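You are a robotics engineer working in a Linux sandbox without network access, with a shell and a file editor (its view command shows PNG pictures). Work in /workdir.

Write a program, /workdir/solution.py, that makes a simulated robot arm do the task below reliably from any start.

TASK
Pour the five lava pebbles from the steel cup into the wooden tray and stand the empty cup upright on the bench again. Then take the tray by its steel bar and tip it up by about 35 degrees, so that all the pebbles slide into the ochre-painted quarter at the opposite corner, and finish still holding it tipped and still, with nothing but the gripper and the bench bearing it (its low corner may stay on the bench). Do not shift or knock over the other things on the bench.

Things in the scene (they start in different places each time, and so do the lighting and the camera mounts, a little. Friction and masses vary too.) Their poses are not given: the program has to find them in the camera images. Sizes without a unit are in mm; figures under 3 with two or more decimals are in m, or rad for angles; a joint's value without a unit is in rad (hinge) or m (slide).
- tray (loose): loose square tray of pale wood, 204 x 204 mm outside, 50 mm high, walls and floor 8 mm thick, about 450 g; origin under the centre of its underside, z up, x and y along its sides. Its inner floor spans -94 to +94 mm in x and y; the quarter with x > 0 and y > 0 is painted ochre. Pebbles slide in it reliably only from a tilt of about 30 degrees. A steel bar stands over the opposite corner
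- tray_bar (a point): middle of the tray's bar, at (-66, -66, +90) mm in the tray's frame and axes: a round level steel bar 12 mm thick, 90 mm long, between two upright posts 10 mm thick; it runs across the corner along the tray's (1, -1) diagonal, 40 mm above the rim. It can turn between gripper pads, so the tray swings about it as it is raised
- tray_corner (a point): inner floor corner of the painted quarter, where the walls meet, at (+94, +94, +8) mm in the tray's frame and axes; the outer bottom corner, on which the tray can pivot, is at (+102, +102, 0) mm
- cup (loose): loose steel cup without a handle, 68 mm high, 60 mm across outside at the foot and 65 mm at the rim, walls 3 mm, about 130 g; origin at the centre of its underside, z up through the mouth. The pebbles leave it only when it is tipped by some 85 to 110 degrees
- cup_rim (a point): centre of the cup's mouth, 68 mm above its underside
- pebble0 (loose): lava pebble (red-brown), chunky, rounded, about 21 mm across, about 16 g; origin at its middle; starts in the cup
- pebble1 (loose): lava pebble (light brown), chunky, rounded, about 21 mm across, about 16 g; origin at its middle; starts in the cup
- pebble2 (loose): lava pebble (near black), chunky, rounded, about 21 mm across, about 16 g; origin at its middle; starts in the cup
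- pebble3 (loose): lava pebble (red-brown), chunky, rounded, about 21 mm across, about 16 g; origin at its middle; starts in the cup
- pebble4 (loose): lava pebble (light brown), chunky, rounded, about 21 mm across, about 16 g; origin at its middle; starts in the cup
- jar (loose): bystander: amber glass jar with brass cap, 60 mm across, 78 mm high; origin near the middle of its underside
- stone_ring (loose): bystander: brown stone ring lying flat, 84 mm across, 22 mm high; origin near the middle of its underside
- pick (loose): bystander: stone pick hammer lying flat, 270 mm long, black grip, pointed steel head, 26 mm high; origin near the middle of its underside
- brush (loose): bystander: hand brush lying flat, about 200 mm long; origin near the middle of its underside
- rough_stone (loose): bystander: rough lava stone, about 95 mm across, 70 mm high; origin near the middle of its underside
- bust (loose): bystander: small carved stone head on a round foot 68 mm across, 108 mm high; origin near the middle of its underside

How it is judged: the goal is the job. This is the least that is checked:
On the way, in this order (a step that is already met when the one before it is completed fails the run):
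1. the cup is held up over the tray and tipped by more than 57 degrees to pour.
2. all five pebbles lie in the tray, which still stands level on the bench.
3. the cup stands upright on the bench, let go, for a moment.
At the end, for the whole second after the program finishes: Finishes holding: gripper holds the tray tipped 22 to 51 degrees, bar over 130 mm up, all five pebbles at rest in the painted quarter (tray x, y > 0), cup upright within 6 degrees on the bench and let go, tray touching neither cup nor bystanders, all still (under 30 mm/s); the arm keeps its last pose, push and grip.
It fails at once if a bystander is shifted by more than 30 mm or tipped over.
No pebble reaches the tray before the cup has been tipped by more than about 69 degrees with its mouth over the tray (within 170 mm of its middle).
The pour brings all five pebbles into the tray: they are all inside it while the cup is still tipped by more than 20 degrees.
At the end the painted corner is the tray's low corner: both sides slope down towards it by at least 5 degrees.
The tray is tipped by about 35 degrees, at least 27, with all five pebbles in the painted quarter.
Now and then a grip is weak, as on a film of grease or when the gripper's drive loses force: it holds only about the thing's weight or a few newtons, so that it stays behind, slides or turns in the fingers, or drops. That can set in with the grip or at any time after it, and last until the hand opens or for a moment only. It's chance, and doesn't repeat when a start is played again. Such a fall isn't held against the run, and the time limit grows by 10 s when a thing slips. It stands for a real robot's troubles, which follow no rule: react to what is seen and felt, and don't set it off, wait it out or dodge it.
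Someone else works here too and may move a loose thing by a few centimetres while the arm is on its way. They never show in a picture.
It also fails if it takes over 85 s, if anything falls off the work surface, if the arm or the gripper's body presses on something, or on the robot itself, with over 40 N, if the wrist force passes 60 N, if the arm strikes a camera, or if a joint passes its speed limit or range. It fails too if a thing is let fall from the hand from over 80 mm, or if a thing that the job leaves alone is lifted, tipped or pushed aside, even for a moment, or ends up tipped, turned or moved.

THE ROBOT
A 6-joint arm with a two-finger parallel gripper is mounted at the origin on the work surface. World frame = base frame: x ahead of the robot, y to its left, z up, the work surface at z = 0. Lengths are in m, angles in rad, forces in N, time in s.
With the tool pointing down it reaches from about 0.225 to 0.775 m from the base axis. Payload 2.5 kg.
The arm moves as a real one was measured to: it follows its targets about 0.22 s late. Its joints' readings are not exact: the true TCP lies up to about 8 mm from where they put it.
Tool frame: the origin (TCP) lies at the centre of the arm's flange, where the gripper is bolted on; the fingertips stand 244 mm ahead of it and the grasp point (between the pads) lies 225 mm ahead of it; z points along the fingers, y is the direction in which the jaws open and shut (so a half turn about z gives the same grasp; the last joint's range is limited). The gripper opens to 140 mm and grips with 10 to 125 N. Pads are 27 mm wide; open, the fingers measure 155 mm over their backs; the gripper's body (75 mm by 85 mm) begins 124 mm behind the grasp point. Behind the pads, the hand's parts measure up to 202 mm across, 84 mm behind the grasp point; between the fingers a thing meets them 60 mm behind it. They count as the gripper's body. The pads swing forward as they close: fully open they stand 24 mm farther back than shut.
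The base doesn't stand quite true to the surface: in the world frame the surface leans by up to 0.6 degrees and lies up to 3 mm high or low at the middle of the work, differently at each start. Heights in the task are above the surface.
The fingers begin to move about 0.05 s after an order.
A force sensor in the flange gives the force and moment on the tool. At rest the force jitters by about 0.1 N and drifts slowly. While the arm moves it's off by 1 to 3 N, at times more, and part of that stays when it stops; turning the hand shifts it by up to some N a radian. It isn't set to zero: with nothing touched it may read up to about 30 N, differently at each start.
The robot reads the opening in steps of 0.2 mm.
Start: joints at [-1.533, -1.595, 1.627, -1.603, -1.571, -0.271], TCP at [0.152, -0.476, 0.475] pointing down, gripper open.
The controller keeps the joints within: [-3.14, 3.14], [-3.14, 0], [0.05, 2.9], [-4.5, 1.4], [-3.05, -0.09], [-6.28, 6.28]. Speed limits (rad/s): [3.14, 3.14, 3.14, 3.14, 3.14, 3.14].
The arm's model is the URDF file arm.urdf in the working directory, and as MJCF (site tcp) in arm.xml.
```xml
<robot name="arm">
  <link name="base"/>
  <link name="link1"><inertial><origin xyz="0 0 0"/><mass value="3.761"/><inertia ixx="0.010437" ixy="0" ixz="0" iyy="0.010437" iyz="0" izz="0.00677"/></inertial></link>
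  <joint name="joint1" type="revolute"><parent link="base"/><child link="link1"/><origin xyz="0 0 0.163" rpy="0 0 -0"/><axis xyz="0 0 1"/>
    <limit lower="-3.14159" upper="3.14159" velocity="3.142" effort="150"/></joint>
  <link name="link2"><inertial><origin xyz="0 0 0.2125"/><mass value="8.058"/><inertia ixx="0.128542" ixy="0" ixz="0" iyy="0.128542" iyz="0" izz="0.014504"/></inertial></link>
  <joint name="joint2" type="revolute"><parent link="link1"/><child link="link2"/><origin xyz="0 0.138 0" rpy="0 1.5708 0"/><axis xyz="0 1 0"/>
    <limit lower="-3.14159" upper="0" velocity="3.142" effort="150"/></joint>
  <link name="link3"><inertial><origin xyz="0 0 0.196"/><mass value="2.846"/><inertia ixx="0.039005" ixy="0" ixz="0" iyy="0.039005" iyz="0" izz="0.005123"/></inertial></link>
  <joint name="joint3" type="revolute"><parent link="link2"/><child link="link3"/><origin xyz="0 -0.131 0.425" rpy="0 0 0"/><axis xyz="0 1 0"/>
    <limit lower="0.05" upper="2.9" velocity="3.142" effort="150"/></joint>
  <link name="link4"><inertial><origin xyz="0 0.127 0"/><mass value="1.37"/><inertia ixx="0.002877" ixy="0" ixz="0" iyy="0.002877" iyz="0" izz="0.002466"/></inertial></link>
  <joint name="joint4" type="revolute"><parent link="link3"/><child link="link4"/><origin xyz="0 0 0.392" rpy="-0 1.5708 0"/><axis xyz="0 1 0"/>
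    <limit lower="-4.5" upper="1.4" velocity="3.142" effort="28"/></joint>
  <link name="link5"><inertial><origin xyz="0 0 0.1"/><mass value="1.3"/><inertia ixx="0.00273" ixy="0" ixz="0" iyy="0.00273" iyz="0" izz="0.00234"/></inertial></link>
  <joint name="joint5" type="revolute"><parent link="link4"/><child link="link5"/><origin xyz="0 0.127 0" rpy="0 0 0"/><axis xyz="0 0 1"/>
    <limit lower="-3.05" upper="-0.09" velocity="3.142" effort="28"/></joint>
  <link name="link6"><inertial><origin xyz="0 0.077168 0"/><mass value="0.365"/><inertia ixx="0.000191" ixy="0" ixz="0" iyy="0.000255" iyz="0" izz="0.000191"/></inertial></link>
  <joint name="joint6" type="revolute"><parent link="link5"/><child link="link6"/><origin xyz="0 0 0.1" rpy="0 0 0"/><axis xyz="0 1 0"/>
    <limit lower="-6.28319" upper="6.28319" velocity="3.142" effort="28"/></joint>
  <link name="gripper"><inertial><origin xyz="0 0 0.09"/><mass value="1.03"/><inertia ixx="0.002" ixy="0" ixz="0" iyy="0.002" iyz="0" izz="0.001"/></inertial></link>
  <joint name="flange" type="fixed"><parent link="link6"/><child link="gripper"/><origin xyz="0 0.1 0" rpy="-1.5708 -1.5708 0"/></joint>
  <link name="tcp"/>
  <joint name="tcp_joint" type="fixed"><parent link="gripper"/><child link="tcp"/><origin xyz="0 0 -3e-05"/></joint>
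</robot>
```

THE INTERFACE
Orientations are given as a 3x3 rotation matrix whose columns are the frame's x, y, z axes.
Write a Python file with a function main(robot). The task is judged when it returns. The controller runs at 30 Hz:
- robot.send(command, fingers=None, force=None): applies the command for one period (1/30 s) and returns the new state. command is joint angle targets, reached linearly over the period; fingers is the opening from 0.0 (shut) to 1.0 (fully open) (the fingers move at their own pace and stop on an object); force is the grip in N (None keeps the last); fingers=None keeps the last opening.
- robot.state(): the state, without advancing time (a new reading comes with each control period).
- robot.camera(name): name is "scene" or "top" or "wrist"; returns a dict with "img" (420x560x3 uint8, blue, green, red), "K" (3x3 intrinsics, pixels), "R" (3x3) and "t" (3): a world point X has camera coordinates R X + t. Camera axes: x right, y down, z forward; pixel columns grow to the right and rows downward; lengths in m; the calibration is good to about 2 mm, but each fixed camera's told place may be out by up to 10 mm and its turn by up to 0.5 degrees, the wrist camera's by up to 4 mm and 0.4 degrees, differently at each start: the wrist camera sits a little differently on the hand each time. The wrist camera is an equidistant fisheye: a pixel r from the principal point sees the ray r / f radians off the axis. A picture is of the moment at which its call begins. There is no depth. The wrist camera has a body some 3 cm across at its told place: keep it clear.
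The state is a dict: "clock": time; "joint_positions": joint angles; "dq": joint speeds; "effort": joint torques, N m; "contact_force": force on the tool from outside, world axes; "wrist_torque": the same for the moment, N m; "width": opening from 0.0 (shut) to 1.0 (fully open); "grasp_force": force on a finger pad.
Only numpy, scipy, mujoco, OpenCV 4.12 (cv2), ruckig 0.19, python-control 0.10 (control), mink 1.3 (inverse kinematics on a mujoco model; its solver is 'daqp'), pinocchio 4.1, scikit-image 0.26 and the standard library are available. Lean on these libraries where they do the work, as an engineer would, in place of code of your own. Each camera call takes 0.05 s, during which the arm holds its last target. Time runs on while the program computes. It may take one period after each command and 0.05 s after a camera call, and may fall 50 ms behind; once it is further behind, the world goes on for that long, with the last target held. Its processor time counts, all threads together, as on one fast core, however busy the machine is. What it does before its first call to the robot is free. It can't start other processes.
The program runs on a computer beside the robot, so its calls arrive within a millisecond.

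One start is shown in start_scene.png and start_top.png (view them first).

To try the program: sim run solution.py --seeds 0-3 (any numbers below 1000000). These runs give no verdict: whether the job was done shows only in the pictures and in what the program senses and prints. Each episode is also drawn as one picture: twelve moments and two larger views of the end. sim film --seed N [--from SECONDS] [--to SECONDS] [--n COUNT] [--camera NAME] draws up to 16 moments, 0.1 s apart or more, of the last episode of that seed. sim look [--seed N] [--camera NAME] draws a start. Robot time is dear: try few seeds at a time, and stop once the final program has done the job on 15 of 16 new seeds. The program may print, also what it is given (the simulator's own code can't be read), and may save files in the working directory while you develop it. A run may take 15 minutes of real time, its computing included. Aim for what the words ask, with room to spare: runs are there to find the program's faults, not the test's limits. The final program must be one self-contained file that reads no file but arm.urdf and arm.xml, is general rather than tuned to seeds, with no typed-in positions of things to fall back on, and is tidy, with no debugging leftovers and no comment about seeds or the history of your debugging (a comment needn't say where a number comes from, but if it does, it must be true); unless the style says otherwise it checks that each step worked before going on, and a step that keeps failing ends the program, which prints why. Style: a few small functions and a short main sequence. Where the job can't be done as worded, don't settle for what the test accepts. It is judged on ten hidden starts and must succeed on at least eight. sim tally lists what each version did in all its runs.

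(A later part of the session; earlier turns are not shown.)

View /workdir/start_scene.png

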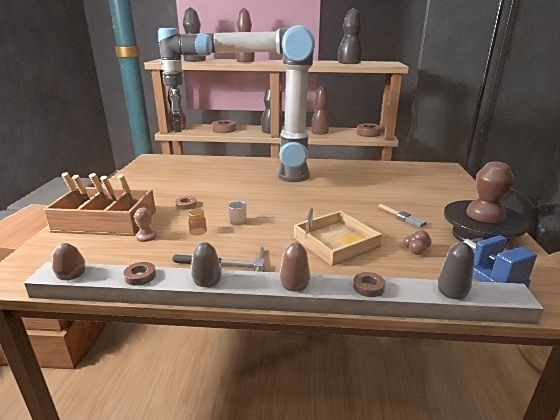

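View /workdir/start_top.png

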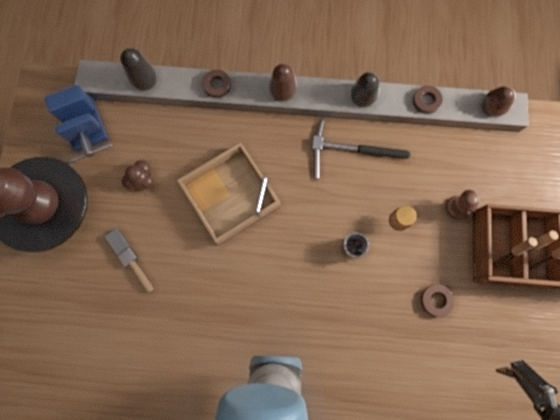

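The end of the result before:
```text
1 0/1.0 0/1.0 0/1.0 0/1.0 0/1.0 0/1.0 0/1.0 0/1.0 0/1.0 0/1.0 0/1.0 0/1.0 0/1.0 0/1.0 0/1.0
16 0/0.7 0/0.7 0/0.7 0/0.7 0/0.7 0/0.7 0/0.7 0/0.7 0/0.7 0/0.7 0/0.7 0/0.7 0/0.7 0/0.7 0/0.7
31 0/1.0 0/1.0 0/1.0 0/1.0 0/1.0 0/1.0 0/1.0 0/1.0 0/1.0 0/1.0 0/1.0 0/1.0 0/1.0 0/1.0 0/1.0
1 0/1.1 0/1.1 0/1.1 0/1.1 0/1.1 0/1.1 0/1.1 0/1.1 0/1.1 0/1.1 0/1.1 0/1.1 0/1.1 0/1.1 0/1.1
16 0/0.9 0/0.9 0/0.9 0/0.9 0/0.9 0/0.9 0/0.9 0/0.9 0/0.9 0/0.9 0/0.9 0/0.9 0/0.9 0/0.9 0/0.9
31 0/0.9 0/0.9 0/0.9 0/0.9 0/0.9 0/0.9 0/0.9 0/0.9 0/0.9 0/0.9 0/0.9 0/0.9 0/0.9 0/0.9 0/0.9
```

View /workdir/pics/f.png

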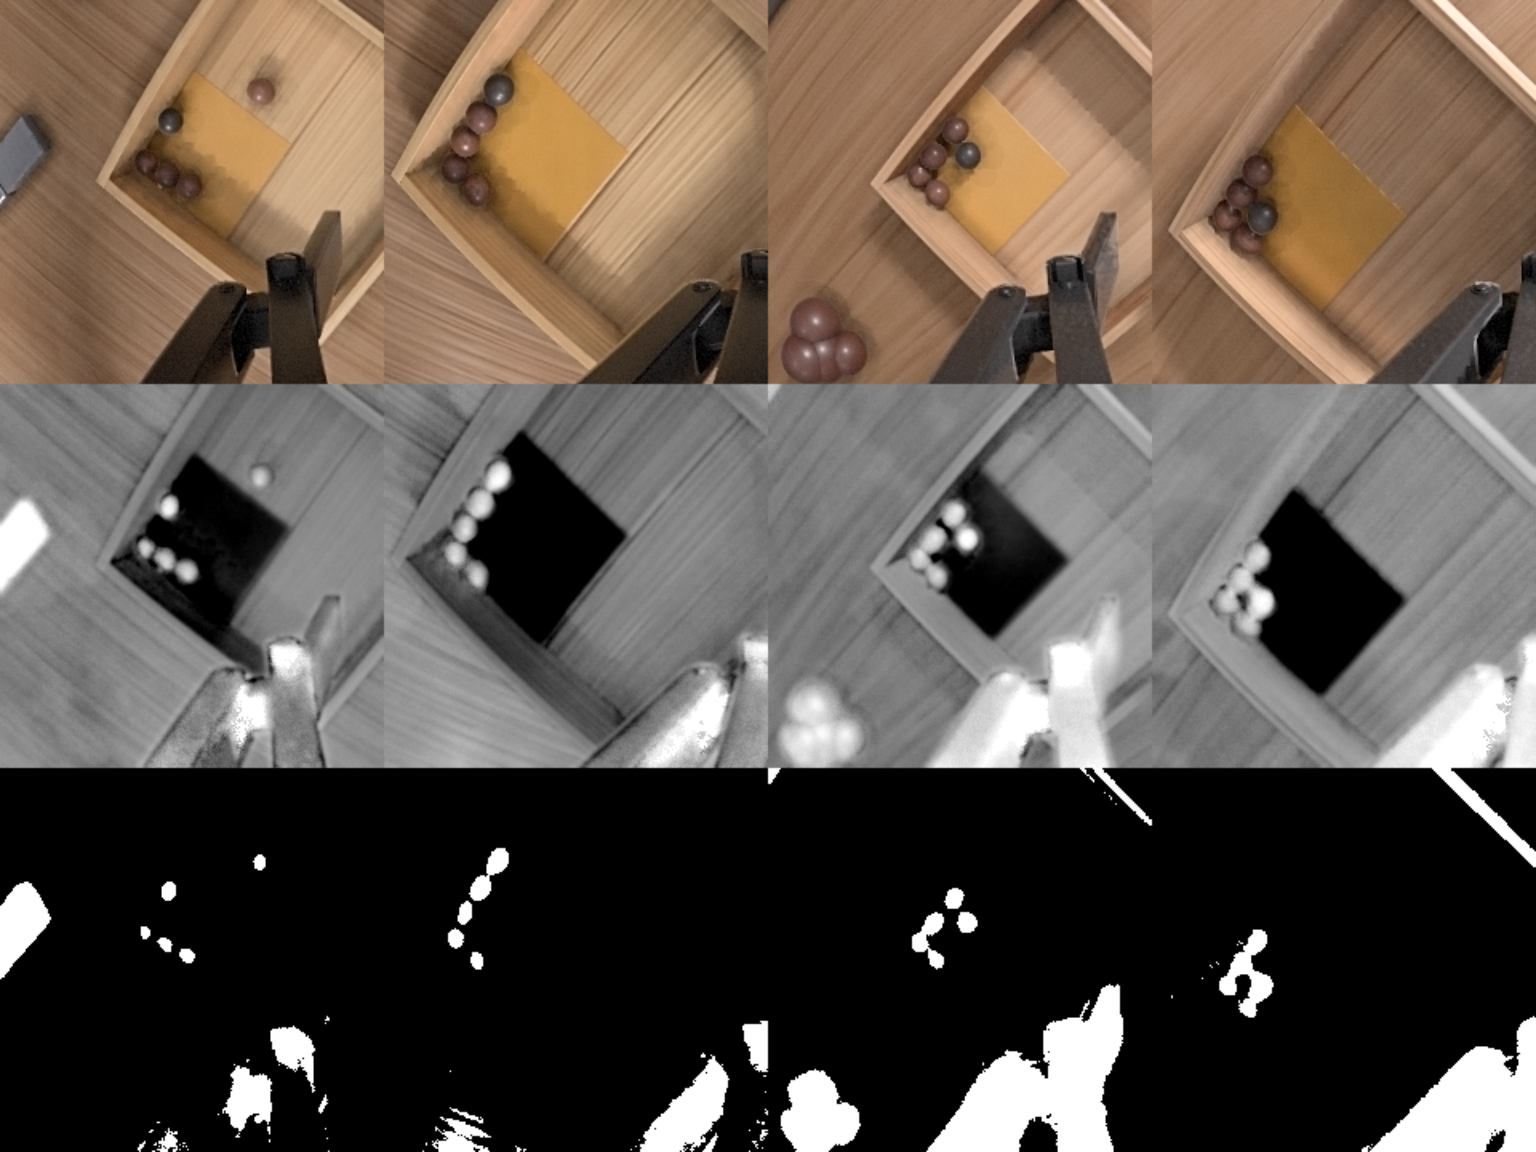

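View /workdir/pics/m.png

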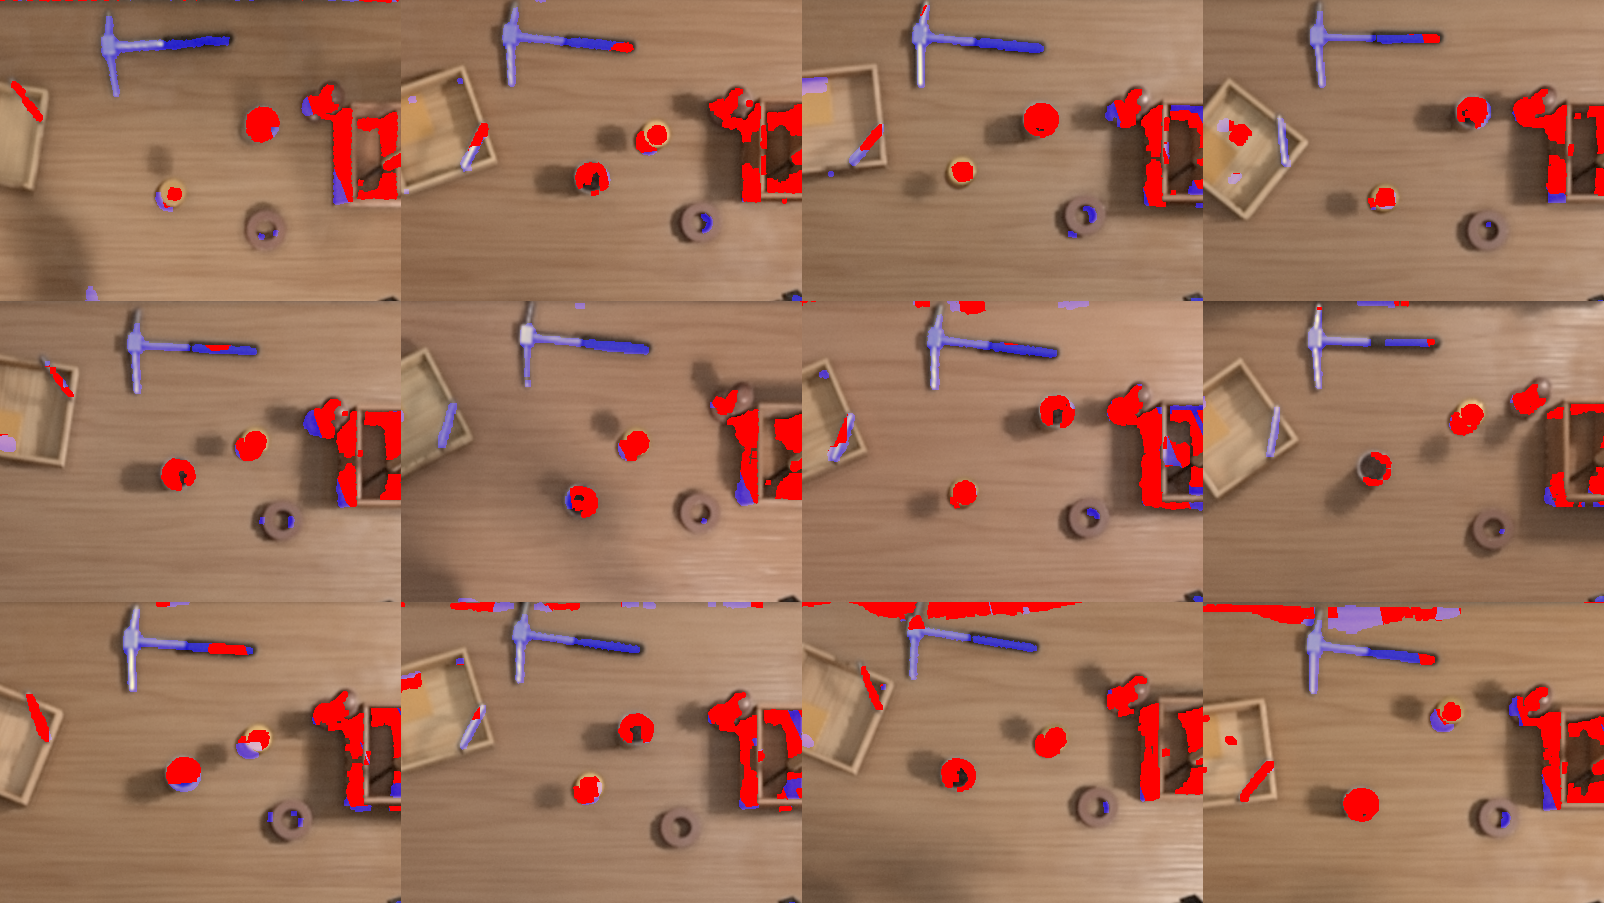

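```bash
cd /workdir; cat > solution.py <<'E'
"""Pour the pebbles from the cup into the tray, stand the cup down, and tip the tray.

Poses are 4x4 matrices in the world frame. The hand's frame is the tool frame moved to the
grasp point. The cup's frame is at its mid-height, z through the mouth, y along the jaws.
"""
import cv2
import mink
import mujoco
import numpy as np
import ruckig
from scipy.interpolate import CubicSpline
from scipy.optimize import differential_evolution
from scipy.spatial import KDTree
from scipy.spatial.transform import Rotation

cv2.setNumThreads(1)
DT = 1 / 30
DEG = np.pi / 180
X, Y, Z = np.eye(3)
MODEL = mujoco.MjModel.from_xml_path("arm.xml")

GRASP_POINT = 0.225
JAW_SPAN = 0.140
CUP_HALF = 0.034
BAR = np.array([-0.066, -0.066, 0.090])
PIVOT = np.array([0.102, 0.102, 0.0])
DIAGONAL = np.array([1, 1, 0]) / np.sqrt(2)     # in the tray: from the bar to the painted corner
HINGE = np.cross(Z, DIAGONAL)

CUP_LEAN = 58 * DEG         # so that the hand is still above the cup at the end of the pour
BAR_LEAN = 17 * DEG         # away from the painted corner, to keep the tipped tray within reach
CUP_OPENING, BAR_OPENING = 0.115, 0.055
CUP_FORCE, BAR_FORCE = 60, 90
CARRY_HEIGHT, POUR_HEIGHT = 0.150, 0.100        # of the cup's middle
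LOOK_TIP, POUR_TIP, TRAY_TIP = 55 * DEG, 122 * DEG, 35 * DEG
GOOD_FIT = 0.55
TRIES = 4


class StepFailed(Exception):
    """A step did not work; the message says why."""


# ---------------------------------------------------------------- geometry

def shift(offset):
    T = np.eye(4)
    T[:3, 3] = offset
    return T


def turn(rotvec, about=np.zeros(3)):
    T = np.eye(4)
    T[:3, :3] = Rotation.from_rotvec(rotvec).as_matrix()
    return shift(about) @ T @ shift(-about)


def apply(T, points):
    return points @ T[:3, :3].T + T[:3, 3]


def heading(vector):
    return np.arctan2(vector[1], vector[0])


def tilt(T):
    return np.arccos(np.clip(T[2, 2], -1, 1))


def gap(A, B):
    return np.linalg.norm(A[:3, 3] - B[:3, 3])


def grid(centre, half, step):
    """Level grid of points around centre, reaching half[0] in x and half[1] in y."""
    x, y = np.meshgrid(*(np.arange(-h, h + step / 2, step) for h in half), indexing="ij")
    return np.dstack([x, y, np.zeros_like(x)]) + centre


def cup_pose(place, azimuth, tip=0.0):
    return shift(place) @ turn(Z * azimuth) @ turn(Y * tip)


def cup_grasp(cup, lean=CUP_LEAN):
    """Hand pose across the cup's waist, leaning back from its axis, camera on the mouth's side."""
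    return cup @ shift(Z * 0.001) @ turn(-Y * lean) @ turn(X * np.pi) @ shift(Z * 0.005)


def bar_grasp(tray):
    return tray @ shift(BAR) @ turn(-HINGE * BAR_LEAN) @ turn(-Z * np.pi / 4) @ turn(X * np.pi)


# ---------------------------------------------------------------- vision

def project(view, points):
    c = points @ view["R"].T + view["t"]
    if view["fisheye"]:
        r = np.hypot(c[..., 0], c[..., 1]) + 1e-9
        scale = np.arctan2(r, c[..., 2]) / r
    else:
        scale = 1 / c[..., 2]
    return c[..., :2] * (scale * view["K"][0, 0])[..., None] + view["K"][:2, 2]


def eye_in(view, T):
    return apply(np.linalg.inv(T), -view["R"].T @ view["t"])


def sample(image, pixels):
    return cv2.remap(image, pixels.astype("f4"), None, cv2.INTER_LINEAR,
                     borderMode=cv2.BORDER_REPLICATE)


def colours(view, points):
    return sample(view["img"], project(view, points)).astype("f4") + 1


def warmth(bgr):
    return (bgr[..., 2] - bgr[..., 0]) / bgr.sum(-1)


def mean_under(image, mask):
    return cv2.filter2D(image, -1, (mask / mask.sum()).astype("f4"))


def spot_cup(view):
    """Rough place of the standing cup: a full grey ring with wood around it."""
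    points = grid([0.52, 0, 2 * CUP_HALF], (0.28, 0.52), 0.002)
    warm = warmth(colours(view, points))
    grey = np.clip(1.6 - 2 * warm / np.median(warm), 0, 1)
    x, y, _ = grid(0, (0.056, 0.056), 0.002).transpose(2, 0, 1)
    r, sector = np.hypot(x, y), np.floor(np.arctan2(y, x) / (np.pi / 4)) % 8
    ring = (r > 0.024) & (r < 0.033)
    score = (np.min([mean_under(grey, ring & (sector == s)) for s in range(8)], axis=0)
             + mean_under(grey, ring) - 2 * mean_under(grey, (r > 0.042) & (r < 0.055)))
    return points.reshape(-1, 3)[score.argmax()] - Z * CUP_HALF


def spot_tray(view):
    """Rough pose of the tray: the bright square of its rim, turned to put the paint at +x, +y."""
    points = grid([0.52, 0, 0.05], (0.30, 0.52), 0.003)
    light = np.log(colours(view, points).sum(-1))
    ridge = cv2.GaussianBlur(light, (0, 0), 0.7) - cv2.GaussianBlur(light, (0, 0), 2.5)
    ridge = np.clip(ridge, -0.06, 0.06)
    window, yaws = grid(0, (0.147, 0.147), 0.003), np.arange(0, 90, 3) * DEG
    reaches = (np.abs(apply(turn(-Z * yaw), window)).max(-1) for yaw in yaws)
    scores = np.array([mean_under(ridge, np.exp(-((r - 0.098) / 0.004) ** 2)) for r in reaches])
    k, i, j = np.unravel_index(scores.argmax(), scores.shape)
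    poses = [shift(points[i, j] * [1, 1, 0]) @ turn(Z * (yaws[k] + n * np.pi / 2)) for n in range(4)]
    paint = grid([0.047, 0.047, 0.008], (0.03, 0.03), 0.004)
    return max(poses, key=lambda T: np.median(warmth(colours(view, apply(T, paint)))))


def spot_tall_things(top, scene):
    """Points on things that differ in hue from the bench, 75 mm up, in both fixed views."""
    points = grid([0.52, 0, 0.075], (0.30, 0.60), 0.005)
    taken = np.ones(points.shape[:2], bool)
    for view, margin in ((top, 3), (scene, 9)):
        image = cv2.GaussianBlur(view["img"], (0, 0), 1)
        b, g, r = cv2.split(np.log(image + 5.0) - np.log(cv2.medianBlur(image, 71) + 5.0))
        mask = (np.hypot(2 * (r - g), g - b) > 0.15).astype("u1")
        mask = cv2.morphologyEx(mask, cv2.MORPH_OPEN, np.ones((4, 4)))
        taken &= sample(cv2.dilate(mask, np.ones((margin, margin))), project(view, points)) > 0
    return np.vstack([points[taken] + Z * dz for dz in (-0.03, 0, 0.03)])


def cup_outline(eye):
    """Polylines of the cup's edges as seen from eye, in the cup's frame."""
    def arc(radius, z, angles):
        return np.c_[radius * np.cos(angles), radius * np.sin(angles), np.full_like(angles, z)]

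    half = np.arccos(min(0.95, 0.031 / np.hypot(eye[0], eye[1])))
    facing, full = heading(eye) + np.linspace(-half, half, 13), np.linspace(0, 2 * np.pi, 33)
    foot, lip = arc(0.030, -CUP_HALF, facing), arc(0.0325, CUP_HALF, facing)
    sides = [np.linspace(foot[i], lip[i], 7) for i in (0, -1)]
    return sides + [foot, arc(0.0325, CUP_HALF, full), arc(0.0295, CUP_HALF, full)]


def tray_outline(eye):
    """Polylines of the tray's rim, paint border and bar as seen from eye, in the tray's frame."""
    lines = [np.linspace([0, 0, 0.008], end, 7) for end in ([0.09, 0, 0.008], [0, 0.09, 0.008])]
    for h in (0.102, 0.094):
        corners = np.array([[h, h, 0.05], [-h, h, 0.05], [-h, -h, 0.05], [h, -h, 0.05]])
        lines += [np.linspace(corners[i - 1], corners[i], 11) for i in range(4)]
    side = np.cross(HINGE, eye - BAR)
    side *= 0.006 / np.linalg.norm(side)
    return lines + [np.linspace(BAR - 0.04 * HINGE, BAR + 0.04 * HINGE, 9) + s for s in (side, -side)]


def edge_field(image):
    """Per pixel, locally normalised edge strength times (cos, sin) of twice the gradient's angle."""
    smooth = cv2.GaussianBlur(np.log(image.astype("f4") + 20), (0, 0), 0.8)
    gx, gy = cv2.Sobel(smooth, -1, 1, 0, scale=1 / 8), cv2.Sobel(smooth, -1, 0, 1, scale=1 / 8)
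    c, s = (cv2.transform(part, np.ones((1, 3))) for part in (gx * gx - gy * gy, 2 * gx * gy))
    strength = np.sqrt(np.hypot(c, s)) + 1e-6
    norm = strength * (cv2.GaussianBlur(strength, (0, 0), 3) + 0.03)
    return cv2.merge([c / norm, s / norm])


def fit(view, outline, T, span):
    """Pose near T whose outline lies best on the image's edges, and its score (about 1 if good).

    span is the search range each way in T's frame: three shifts, then three turns.
    """
    edges, span = edge_field(view["img"]), np.array(span, float)
    free = span > 0
    for blur in (5, 2, 0.6)[int(span[:3].max() < 0.025):]:
        field = cv2.GaussianBlur(edges, (0, 0), blur)
        lines = outline(eye_in(view, T))
        points = np.vstack([line[:-1] for line in lines])
        ahead = points + 0.1 * np.vstack([np.gradient(line, axis=0, edge_order=2)[:-1] for line in lines])
        local = dict(view, R=view["R"] @ T[:3, :3], t=view["R"] @ T[:3, 3] + view["t"])

        def cost(trials):
            moves = np.zeros((trials.shape[1], 6))
            moves[:, free] = trials.T
            turns = Rotation.from_rotvec(-moves[:, 3:]).as_matrix()
            a, b = (project(local, p @ turns + moves[:, None, :3]) for p in (points, ahead))
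            du, dv = (b - a).transpose(2, 0, 1)
            c, s = sample(field, a).transpose(2, 0, 1)
            return np.mean((c * (du * du - dv * dv) + s * 2 * du * dv) / (du * du + dv * dv + 1e-9), axis=1)

        best = differential_evolution(cost, np.c_[-span, span][free], x0=np.zeros(free.sum()), seed=0,
                                      popsize=14, maxiter=22, tol=0.004, mutation=(0.4, 0.8),
                                      recombination=0.9, vectorized=True, updating="deferred", polish=False)
        move = np.zeros(6)
        move[free] = best.x
        T = T @ shift(move[:3]) @ turn(move[3:])
        span = np.minimum(span, [0.006] * 3 + [0.1] * 3)
    return T, -best.fun


def find_pebbles(view, tray):
    """Places, in the tray's frame, of the pebbles in sight: round spots less yellow than the wood."""
    places = grid([0, 0, 0.018], (0.09, 0.09), 0.002)
    pixels = project(view, apply(tray, places))
    radius = view["K"][0, 0] * 0.0105 / np.linalg.norm(places - eye_in(view, tray), axis=-1)
    image = np.log(cv2.GaussianBlur(view["img"], (0, 0), 2).astype("f4") + 5)
    blueness = sample(image[..., 0] - image[..., 1], pixels)
    field, roundness = cv2.GaussianBlur(edge_field(view["img"]), (0, 0), 1), 0
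    for angle in np.arange(20) * np.pi / 10:
        rim = pixels + radius[..., None] * [np.cos(angle), np.sin(angle)]
        roundness = roundness + sample(field, rim) @ [np.cos(2 * angle), np.sin(2 * angle)] / 20
    score, found = roundness * (blueness > np.median(blueness) + 0.03), []
    while score.max() > 0.3:
        found.append(places.reshape(-1, 3)[score.argmax()])
        score[np.linalg.norm(places - found[-1], axis=-1) < 0.014] = 0
    return np.reshape(found, (-1, 3))


# ---------------------------------------------------------------- arm

class Arm:
    """Smooth Cartesian moves of the hand, the fingers, and pictures taken at rest."""

    def __init__(self, robot):
        self.robot = robot
        self.model = mink.Configuration(MODEL)
        self.task = mink.FrameTask("tcp", "site", position_cost=1.0, orientation_cost=0.3)
        self.state = robot.state()
        self.target = np.array(self.state["joint_positions"])

    def hand(self, joints=None):
        self.model.update(self.state["joint_positions"] if joints is None else joints)
        return self.model.get_transform_frame_to_world("tcp", "site").as_matrix() @ shift(Z * GRASP_POINT)

    def opening(self):
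        return self.state["width"] * JAW_SPAN

    def solve(self, hand, joints):
        self.model.update(joints)
        self.task.set_target(mink.SE3.from_matrix(hand @ shift(-Z * GRASP_POINT)))
        for _ in range(30):
            step = mink.solve_ik(self.model, [self.task], 1.0, "daqp", damping=1e-6)
            self.model.integrate_inplace(step / max(1, np.abs(step).max() / 0.4), 1.0)
            if np.abs(step).max() < 3e-3:
                break
        if np.abs(self.task.compute_error(self.model)).max() > 1e-3:
            raise StepFailed(f"the hand cannot reach {hand[:3, 3].round(3)}")
        return self.model.q

    def wait(self, seconds, **gripper):
        for _ in range(round(seconds / DT)):
            self.state = self.robot.send(self.target, **gripper)

    def settle(self):
        self.wait(0.25)
        for _ in range(20):
            if np.abs(self.state["dq"]).max() < 0.01:
                break
            self.wait(DT)

    def look(self, camera="wrist"):
        return dict(self.robot.camera(camera), fisheye=camera == "wrist")

    def follow(self, poses, speed=1.2, stop_force=25.0):
        """Run through the poses and come to rest. Returns False if a force stopped the move."""
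        path = [self.target]
        for pose in poses:
            path.append(self.solve(pose, path[-1]))
        lengths = np.r_[0, np.cumsum(np.abs(np.diff(path, axis=0)).max(axis=1) + 1e-6)]
        spline, limits, timing = CubicSpline(lengths, path), ruckig.InputParameter(1), ruckig.Trajectory(1)
        limits.target_position, limits.max_velocity = [lengths[-1]], [speed]
        limits.max_acceleration, limits.max_jerk = [2.2], [12.0]
        ruckig.Ruckig(1).calculate(limits, timing)
        calm = np.array(self.state["contact_force"])
        for t in np.arange(DT, timing.duration + DT, DT):
            self.target = spline(timing.at_time(min(t, timing.duration))[0][0])
            self.wait(DT)
            if np.linalg.norm(self.state["contact_force"] - calm) > stop_force:
                self.target = np.array(self.state["joint_positions"])
                self.settle()
                return False
            calm += 0.02 * (self.state["contact_force"] - calm)
        self.settle()
        return True

    def line(self, goal, start=None):
        start = self.hand(self.target) if start is None else start
        swing = Rotation.from_matrix(goal[:3, :3] @ start[:3, :3].T).as_rotvec()
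        count = int(2 + gap(start, goal) / 0.04 + np.linalg.norm(swing) / 0.2)
        return [shift(f * (goal - start)[:3, 3]) @ turn(f * swing, start[:3, 3]) @ start
                for f in np.arange(1, count + 1) / count]

    def move(self, *goals, **limits):
        poses = []
        for goal in goals:
            poses += self.line(goal, poses[-1] if poses else None)
        if not self.follow(poses, **limits):
            raise StepFailed("the hand ran into something")

    def fingers(self, opening, force=None):
        """Open or close, and wait until the fingers have stopped."""
        self.wait(0.2, fingers=opening / JAW_SPAN, force=force)
        for _ in range(20):
            before = self.opening()
            self.wait(0.1)
            if abs(self.opening() - before) < 0.0005:
                break

    def grips(self, low, high, force):
        return low < self.opening() < high and self.state["grasp_force"] > force / 2


# ---------------------------------------------------------------- the job

def clearance(hand, obstacles, opening):
    """Smallest distance from the obstacles to the open hand, modelled as spheres, on its way in."""
    half = opening / 2 + 0.004
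    finger = [(half, 0.005, 0.01), (half, -0.02, 0.01), (half, -0.04, 0.014),
              (half + 0.01, -0.062, 0.018), (0.078, -0.084, 0.02), (0.06, -0.11, 0.022)]
    spheres = np.array([(0, side * y, z, r) for y, z, r in finger for side in (-1, 1)]
                       + [(0, 0, z, 0.048) for z in (-0.15, -0.19, -0.23)])
    return min((obstacles.query(apply(hand, spheres[:, :3] - Z * back))[0] - spheres[:, 3]).min()
               for back in (0, 0.025, 0.05))


def survey(arm):
    """The cup, turned to the side that leaves the hand most room, and the tray, from the fixed cameras."""
    top, scene = arm.look("top"), arm.look("scene")
    tray, tray_score = fit(top, tray_outline, spot_tray(top), [0.01, 0.01, 0, 0, 0, 0.08])
    place, tall = spot_cup(top), spot_tall_things(top, scene)
    obstacles = KDTree(tall[np.linalg.norm((tall - place)[:, :2], axis=1) > 0.06])

    def merit(side):
        room = clearance(cup_grasp(cup_pose(place, heading(place) + side)), obstacles, CUP_OPENING)
        return min(room, 0.05) - 0.01 * abs(side - 70 * DEG)

    side = max(np.arange(30, 101, 5) * DEG, key=merit)
    print("survey", place, side / DEG, merit(side), tray[:3, 3], tray_score)
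    return cup_pose(place, heading(place) + side), tray


def track(arm, name, outline, guess, span):
    """Refine a pose with the wrist camera."""
    pose, score = fit(arm.look(), outline, guess, span)
    d = np.linalg.inv(guess) @ pose  #DBG
    print(f"{arm.state['clock']:.1f} {name} {score:.2f}", (d[:3, 3] * 1e3).round(1), (Rotation.from_matrix(d[:3, :3]).as_rotvec() / DEG).round(1), f"w{arm.opening()*1e3:.1f} f{arm.state['grasp_force']:.0f}")  #DBG
    if score < GOOD_FIT:
        raise StepFailed(f"the {name} is not where it should be")
    return pose


def track_cup(arm, guess):
    return track(arm, "cup", cup_outline, guess, [0.06, 0.06, 0.015, 0, 0, 0])


def track_tray(arm, guess):
    return track(arm, "tray", tray_outline, guess, [0.06, 0.06, 0.015, 0, 0, 0.3])


def home_in(arm, thing, locate, grasp, back):
    """Bring the open hand round a thing, looking again at each stage in case it has been moved."""
    for _ in range(TRIES):
        arm.move(grasp(thing) @ shift(-Z * back))
        before, thing = thing, locate(arm, thing)
        if gap(grasp(before), grasp(thing)) > 0.012:
            continue
        arm.move(grasp(thing), speed=0.35, stop_force=10)
        before, thing = thing, locate(arm, thing)
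        if gap(grasp(before), grasp(thing)) < 0.006:
            return thing
        arm.move(grasp(before) @ shift(-Z * back), speed=0.5)
    raise StepFailed("the hand does not line up for the grasp")


def cup_in_hand(arm, held):
    """The cup's pose in the hand's frame, measured afresh."""
    hand = arm.hand()
    return np.linalg.inv(hand) @ track(arm, "cup", cup_outline, hand @ held, [0.02, 0.003, 0.024, 0, 0.5, 0])


def check_cup(arm, held):
    if not arm.grips(0.05, 0.075, CUP_FORCE):
        raise StepFailed("the grip on the cup has given way")
    now = cup_in_hand(arm, held)
    if gap(now, held) > 0.006 or tilt(np.linalg.inv(held) @ now) > 10 * DEG:
        raise StepFailed("the cup has slipped in the fingers")


def take_cup(arm, cup):
    """Grasp the cup. Returns where it stood and its pose in the hand's frame."""
    arm.wait(DT, fingers=CUP_OPENING / JAW_SPAN)
    arm.move(shift(Z * 0.09) @ cup_grasp(cup) @ shift(-Z * 0.05))
    cup = home_in(arm, track_cup(arm, cup), track_cup, cup_grasp, 0.07)
    arm.fingers(0, CUP_FORCE)
    cup = track(arm, "cup", cup_outline, cup, [0.008, 0.008, 0.004, 0, 0, 0])
    return cup, np.linalg.inv(arm.hand()) @ cup


def lift_cup(arm, held):
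    hand = arm.hand()
    arm.move(shift(Z * 0.02) @ hand, speed=0.4)
    check_cup(arm, held)
    arm.move(shift(Z * (CARRY_HEIGHT - CUP_HALF)) @ hand, speed=0.8)
    check_cup(arm, held)


def pour(arm, held, tray):
    """Empty the cup over the middle of the tray. Returns the tray's pose."""
    def over(height, tip):
        towards = heading(tray[:3, :3] @ DIAGONAL) - heading(tray[:3, 3])
        azimuth = heading(tray[:3, 3]) + np.clip(towards, 75 * DEG, 100 * DEG)
        cup = cup_pose(tray[:3, 3] + Z * height, azimuth) @ shift(-X * 0.012) @ turn(Y * tip)
        return cup @ np.linalg.inv(held)

    arm.move(over(CARRY_HEIGHT, 0), over(CARRY_HEIGHT, LOOK_TIP))
    check_cup(arm, held)
    tray = track_tray(arm, tray)
    arm.move(over(POUR_HEIGHT + 0.015, 72 * DEG), over(POUR_HEIGHT, 85 * DEG), over(POUR_HEIGHT, POUR_TIP), speed=0.5)
    arm.wait(0.6)
    check_cup(arm, held)
    arm.move(over(POUR_HEIGHT, 85 * DEG), over(CARRY_HEIGHT, LOOK_TIP))
    print("pebbles", (find_pebbles(arm.look(), tray)[:, :2] * 1e3).round().tolist())
    check_cup(arm, held)
    arm.move(over(CARRY_HEIGHT, 0))
    return tray


def stand_cup(arm, held, spot):
    """Stand the cup on the spot, let go and draw back. Returns its pose."""
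    def above(height):
        return shift(Z * height) @ spot @ np.linalg.inv(held)

    arm.move(above(CARRY_HEIGHT - CUP_HALF))
    held = cup_in_hand(arm, held)
    arm.move(above(0.02), speed=0.6)
    held = cup_in_hand(arm, held)
    arm.move(above(0.004), speed=0.3)
    r = arm.follow(arm.line(above(-0.005)), speed=0.02, stop_force=2.5)
    print("touch", r, (arm.hand() @ held - spot)[2, 3])
    arm.fingers(CUP_OPENING)
    back = arm.hand() @ shift(-Z * 0.05)
    arm.move(back, shift(Z * 0.11) @ back, speed=0.8)
    return track_cup(arm, spot)


def held_tray(arm, guess):
    at_bar = guess @ shift(BAR) @ turn(Z * np.pi / 4)
    return track(arm, "tray", tray_outline, guess, [0.012, 0.012, 0.012, 0.1, 0.1, 0.06])


def swing(tray, hand, angle):
    """Hand poses that turn the tray by angle about its painted corner."""
    return [turn(tray[:3, :3] @ HINGE * a, apply(tray, PIVOT)) @ hand for a in np.linspace(0, angle, 8)[1:]]


def tip_tray(arm, tray):
    arm.wait(DT, fingers=BAR_OPENING / JAW_SPAN)
    arm.move(shift(Z * 0.11) @ bar_grasp(tray))
    tray = track_tray(arm, tray)
    print("pebbles", (find_pebbles(arm.look(), tray)[:, :2] * 1e3).round().tolist())
    tray = home_in(arm, tray, track_tray, bar_grasp, 0.045)
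    arm.fingers(0, BAR_FORCE)
    tray = track(arm, "tray", tray_outline, tray, [0.01, 0.01, 0.004, 0, 0, 0.06])
    held = np.linalg.inv(arm.hand()) @ tray
    arm.follow(swing(tray, arm.hand(), TRAY_TIP), speed=0.4)
    arm.wait(0.8)
    tray = held_tray(arm, arm.hand() @ held)
    print("tilt", tilt(tray) / DEG, apply(tray, PIVOT), "pebbles", (find_pebbles(arm.look(), tray)[:, :2] * 1e3).round().tolist())


def main(robot):
    arm = Arm(robot)
    try:
        cup, tray = survey(arm)
        cup, held = take_cup(arm, cup)
        lift_cup(arm, held)
        tray = pour(arm, held, tray)
        stand_cup(arm, held, cup)
        tip_tray(arm, tray)
    except StepFailed as why:
        print("Stopped:", why)
        arm.wait(1); [arm.look(n) for n in ("wrist", "top", "scene")]
E
cat solution.py rec.py > dev.py; sim run dev.py --seeds 2-5
```

```text
seed 2: ran (41.65 s, 0.23 s of it while the program computed)
  peaks (forces smoothed over 0.04 s; joint_speed as a share of its limit): {'wrist_N': 7.87, 'joint_speed': 0.38}; upsets: ['tray was moved 19 mm at 11.9 s']
  printed:
    survey [ 0.466 -0.18   0.034] 29.999999999999996 0.032682831920167826 [0.56698197 0.14003351 0.        ] 0.8923398519854104
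    2.7 cup 1.05 [ -6.7   0.6 -14. ] [0. 0. 0.] w115.0 f0
    4.1 cup 0.96 [0.5 0.  2.6] [0. 0. 0.] w115.0 f0
    7.4 cup 0.97 [-0.3 -1.4 -0.2] [0. 0. 0.] w115.0 f0
    7.8 cup 1.06 [0.1 0.5 0.4] [0. 0. 0.] w61.5 f61
    9.0 cup 1.02 [-0.2  0.   0.2] [ 0.   0.2 -0. ] w61.5 f60
    10.7 cup 1.11 [-0.3  0.2  0.2] [0.  0.1 0. ] w61.5 f60
    13.6 cup 0.94 [-0.5  0.3  0.7] [-0.   0.3  0. ] w61.5 f60
    13.6 tray 0.81 [  0.2 -20.5  -4.1] [ 0.   0.  -0.5] w61.5 f60
    17.4 cup 1.19 [-0.4  0.4  1.7] [-0.  -0.5 -0. ] w61.5 f60
    pebbles [[22.0, 30.0], [2.0, 84.0], [50.0, 60.0], [58.0, 78.0], [-46.0, 84.0], [-14.0, -58.0], [-28.0, -76.0], [28.0, -6.0], [6.0, 6.0], [-90.0, -86.0], [-64.0, -48.0], [-50.0, -60.0], [16.0, -80.0], [-70.0, -74.0], [-8.0, -80.0], [-20.0, 16.0], [38.0, -24.0]]
    19.6 cup 0.96 [0.2 0.6 0.8] [ 0.  -0.2 -0. ] w61.5 f60
    23.6 cup 1.14 [0.2 0.2 0.3] [ 0.  -0.6 -0. ] w61.5 f60
    25.5 cup 1.06 [-0.2 -0.   0.2] [-0.   0.1  0. ] w61.5 f60
    touch False 0.0005237490000430181
    31.1 cup 1.05 [-0.4  1.  -1.8] [0. 0. 0.] w115.0 f0
    33.9 tray 0.85 [-2.8  8.1 -1.4] [ 0.   0.  -0.2] w54.9 f0
    pebbles [[22.0, 30.0], [4.0, 84.0], [48.0, 58.0], [60.0, 82.0], [-24.0, 52.0], [-60.0, -26.0]]
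    35.2 tray 0.77 [ 0.9  0.7 -0.5] [ 0.   0.  -0.1] w54.9 f0
    36.4 tray 0.75 [ 0.2 -0.1  0.4] [ 0.   0.  -0.2] w54.9 f0
    36.8 tray 0.73 [-1.2 -1.2  1. ] [0.  0.  0.3] w7.5 f89
    40.2 tray 0.69 [ 3.5  5.6 -4.4] [ 3.   0.3 -0.1] w7.5 f88
    tilt 33.20487397577896 [ 0.63257438  0.26235946 -0.00817021] pebbles [[84.0, 44.0], [40.0, 78.0], [-86.0, 56.0], [-72.0, -4.0], [78.0, 62.0], [88.0, 88.0], [66.0, 88.0], [-60.0, 16.0], [-58.0, 44.0], [-38.0, -78.0], [-60.0, 82.0], [-58.0, 60.0], [-88.0, 88.0], [-80.0, -34.0]]
    data/r_18251588.pkl
seed 3: ran (37.34 s, 0.23 s of it while the program computed)
  peaks (forces smoothed over 0.04 s; joint_speed as a share of its limit): {'wrist_N': 4.93, 'joint_speed': 0.38}; upsets: ['tray was moved 25 mm at 9.8 s']
  printed:
    survey [ 0.598 -0.338  0.034] 29.999999999999996 0.003925404189576894 [0.52742188 0.1356048  0.        ] 0.8786847383820564
    2.7 cup 1.11 [ -4.6   4.8 -11.8] [ 0.  0. -0.] w115.0 f0
    4.0 cup 1.09 [0.9 0.1 1.6] [ 0.  0. -0.] w115.0 f0
    5.4 cup 1.00 [-0.2 -0.9  1. ] [ 0.  0. -0.] w115.0 f0
    5.8 cup 1.03 [0.8 1.5 0. ] [ 0.  0. -0.] w60.0 f61
    6.8 cup 1.07 [-0.1 -0.1 -0. ] [-0. -0. -0.] w60.0 f61
    8.2 cup 1.15 [ 0.1 -0.  -0.1] [ 0.  -0.2 -0. ] w60.0 f61
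    11.7 cup 0.93 [0.3 0.2 0.1] [ 0.  -0.3  0. ] w60.0 f61
    11.7 tray 0.81 [ 8.3 27.1 -3.6] [ 0.   0.  -0.9] w60.0 f61
    15.5 cup 1.34 [-0.1  0.2  1.3] [-0.  -1.1 -0. ] w60.0 f60
    pebbles [[34.0, 82.0], [32.0, 34.0], [56.0, 84.0], [68.0, 68.0], [82.0, 84.0], [-48.0, -34.0], [-56.0, -56.0], [14.0, 2.0], [-76.0, -18.0], [-20.0, -78.0], [-6.0, 20.0], [24.0, -16.0], [26.0, -38.0], [-28.0, -50.0], [-30.0, 26.0], [-40.0, -68.0]]
    17.6 cup 0.97 [0.7 0.3 0.4] [ 0.  -0.7 -0. ] w60.0 f60
    22.4 cup 1.18 [ 0.7  0.  -0.1] [ 0.  -1.2  0. ] w60.0 f60
    23.7 cup 1.08 [-0.3  0.1  0.3] [ 0.   0.1 -0. ] w60.0 f60
    touch False 0.00025871351717848823
    27.6 cup 1.09 [-2.  -0.2 -1.9] [ 0.  0. -0.] w115.0 f0
    30.0 tray 0.89 [ 1.4  2.9 -0.3] [0.  0.  0.1] w54.9 f0
    pebbles [[36.0, 84.0], [32.0, 34.0], [66.0, 66.0], [58.0, 84.0], [82.0, 84.0], [-26.0, 58.0], [10.0, -14.0]]
    31.2 tray 0.87 [ 0.4 -0.6  0.6] [ 0.   0.  -0.1] w54.9 f0
    32.4 tray 0.90 [-0.  -0.4  0.4] [ 0.   0.  -0.1] w54.9 f0
    32.8 tray 0.80 [ 0.6  0.5 -0.2] [0.  0.  0.1] w6.7 f90
    35.9 tray 0.90 [ 0.5  1.1 -1.8] [ 0.3  0.1 -0. ] w6.7 f90
    tilt 34.8469176659746 [ 0.49229806  0.30535153 -0.00531904] pebbles [[44.0, 84.0], [-70.0, -2.0], [-82.0, 60.0], [84.0, 64.0], [64.0, 64.0], [-56.0, 44.0], [84.0, 84.0], [-76.0, 86.0], [-54.0, 62.0], [12.0, -16.0], [-56.0, 76.0], [-74.0, -38.0]]
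    data/r_18264943.pkl
seed 4: ran (40.78 s, 0.2 s of it while the program computed)
  peaks (forces smoothed over 0.04 s; joint_speed as a share of its limit): {'wrist_N': 4.29, 'joint_speed': 0.4}
  printed:
    survey [ 0.476 -0.154  0.034] 35.0 0.04389134761801985 [0.61029087 0.16258101 0.        ] 0.7966441455532087
    2.8 cup 1.05 [ 8.3 -4.1 -7.6] [ 0.  0. -0.] w115.0 f0
    4.3 cup 1.02 [-0.2  0.4  3.3] [ 0.  0. -0.] w115.0 f0
    7.0 cup 1.00 [-0.2 -1.9 -0.3] [ 0.  0. -0.] w115.0 f0
    7.5 cup 1.01 [0.2 2.  0.7] [ 0.  0. -0.] w60.3 f60
    8.5 cup 1.04 [ 0.7 -0.  -0.2] [ 0.   3.3 -0. ] w60.0 f64
    10.2 cup 1.14 [ 0.6 -0.  -0.1] [-0.   3.2 -0. ] w60.0 f64
    13.4 cup 0.95 [0.4 0.2 0.4] [0.  3.5 0. ] w60.0 f64
    13.4 tray 0.76 [-5.4 -3.6 -4. ] [ 0.   0.  -0.5] w60.0 f64
    17.3 cup 1.24 [0.9 0.4 1.3] [ 0.   1.7 -0. ] w60.0 f64
    pebbles [[60.0, 52.0], [74.0, 18.0], [84.0, 82.0], [76.0, 40.0], [16.0, -4.0], [66.0, 70.0], [6.0, 14.0], [-68.0, -28.0], [-76.0, 2.0], [-32.0, -70.0], [22.0, -30.0], [12.0, -50.0], [-28.0, 34.0]]
    19.4 cup 0.99 [1.1 0.2 0.9] [0. 2. 0.] w60.0 f64
    23.9 cup 1.12 [1.4 0.  0.1] [-0.   1.4 -0. ] w60.0 f64
    25.7 cup 1.01 [ 0.1 -0.1 -0.1] [-0.   0.2 -0. ] w60.0 f64
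    touch False 0.0005061120641229704
    30.9 cup 1.07 [ 0.   0.8 -2.2] [ 0.  0. -0.] w115.0 f0
    33.7 tray 0.92 [1.4 1.4 1.7] [ 0.   0.  -0.2] w54.9 f0
    pebbles [[60.0, 52.0], [76.0, 18.0], [76.0, 40.0], [84.0, 82.0], [64.0, 76.0]]
    34.9 tray 0.80 [ 0.  -0.7  0.1] [ 0.   0.  -0.2] w54.9 f0
    36.0 tray 0.76 [ 0.3 -0.3  0.1] [0. 0. 0.] w54.9 f0
    36.5 tray 0.74 [-0.5 -0.2  0.6] [0.  0.  0.2] w7.2 f89
    39.4 tray 0.70 [ 1.7  2.3 -2.5] [1.1 0.2 0.1] w7.2 f89
    tilt 34.32958309683401 [ 0.52394088  0.27417749 -0.00432377] pebbles [[84.0, 42.0], [64.0, 66.0], [-64.0, -8.0], [-76.0, 52.0], [-52.0, 38.0], [86.0, 68.0], [-86.0, -56.0], [86.0, 90.0], [-52.0, 62.0], [64.0, 84.0], [-78.0, 84.0], [-44.0, -76.0]]
    data/r_18284031.pkl
seed 5: ran (38.91 s, 0.23 s of it while the program computed)
  peaks (forces smoothed over 0.04 s; joint_speed as a share of its limit): {'wrist_N': 7.66, 'joint_speed': 0.38}
  printed:
    survey [ 0.422 -0.158  0.034] 59.99999999999999 0.04825467074800567 [0.60174608 0.19850633 0.        ] 0.8342307719197802
    3.3 cup 1.02 [ 2.3  1.7 -5. ] [ 0.  0. -0.] w115.0 f0
    4.7 cup 0.91 [-0.8 -0.4  1.5] [ 0.  0. -0.] w115.0 f0
    6.3 cup 0.88 [ 0.6 -1.  -1.7] [ 0.  0. -0.] w115.0 f0
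    6.7 cup 0.92 [ 1.2 -0.2 -0.8] [ 0.  0. -0.] w60.5 f60
    7.7 cup 0.88 [-0.5 -0.1  0.5] [-0.  -0.1 -0. ] w60.5 f60
    9.2 cup 1.07 [ 0.6  0.2 -0.5] [-0.  -0.5 -0. ] w60.5 f60
    12.0 cup 0.97 [-0.2  0.2  1. ] [ 0.  -0.5 -0. ] w60.5 f60
    12.0 tray 0.68 [-4.5  0.4 -4. ] [ 0.   0.  -0.7] w60.5 f60
    15.8 cup 1.18 [-0.3  0.3  2.4] [-0.  -1.6  0. ] w60.5 f61
    pebbles [[-2.0, 84.0], [68.0, 62.0], [28.0, 84.0], [84.0, 72.0], [68.0, 84.0], [-64.0, -40.0], [-36.0, -46.0], [2.0, 12.0], [-18.0, -58.0], [38.0, -28.0], [24.0, -2.0], [-20.0, -78.0]]
    18.0 cup 0.98 [1.  0.3 0.9] [ 0.  -1.5 -0. ] w60.5 f61
    22.0 cup 1.12 [0.8 0.3 0.3] [-0.  -1.8  0. ] w60.5 f61
    23.5 cup 0.95 [-0.  -0.2  0.1] [ 0. -0. -0.] w60.5 f61
    touch False -5.972730375694915e-05
    27.8 cup 1.02 [-1.4  1.2 -0.2] [ 0.  0. -0.] w115.0 f0
    31.2 tray 0.88 [-0.4 -2.2 -2. ] [ 0.   0.  -0.1] w54.9 f0
    pebbles [[68.0, 62.0], [30.0, 84.0], [84.0, 70.0], [0.0, 86.0], [68.0, 84.0]]
    32.4 tray 0.86 [0.6 0.2 0.6] [ 0.   0.  -0.3] w54.9 f0
    33.6 tray 0.84 [0.3 0.1 0.1] [0.  0.  0.1] w54.9 f0
    34.0 tray 0.74 [-0.2 -0.6 -0.4] [0. 0. 0.] w7.2 f89
    37.5 tray 0.82 [ 3.5  5.7 -4.2] [ 3.5  0.3 -0.1] w7.2 f88
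    tilt 32.86920978874545 [ 0.64278815  0.33841741 -0.00836172] pebbles [[64.0, 62.0], [24.0, 84.0], [-64.0, -12.0], [-78.0, 46.0], [-52.0, 34.0], [-52.0, 68.0], [84.0, 70.0], [-72.0, 74.0], [44.0, 82.0], [-74.0, -2.0], [-52.0, 86.0], [-52.0, 54.0], [-70.0, 34.0], [66.0, 82.0]]
    data/r_18273208.pkl
seed 2 drawn, picture: /workdir/pics/film_18_2.png
seed 3 drawn, picture: /workdir/pics/film_18_3.png
seed 4 drawn, picture: /workdir/pics/film_18_4.png
seed 5 drawn, picture: /workdir/pics/film_18_5.png
4 run
```

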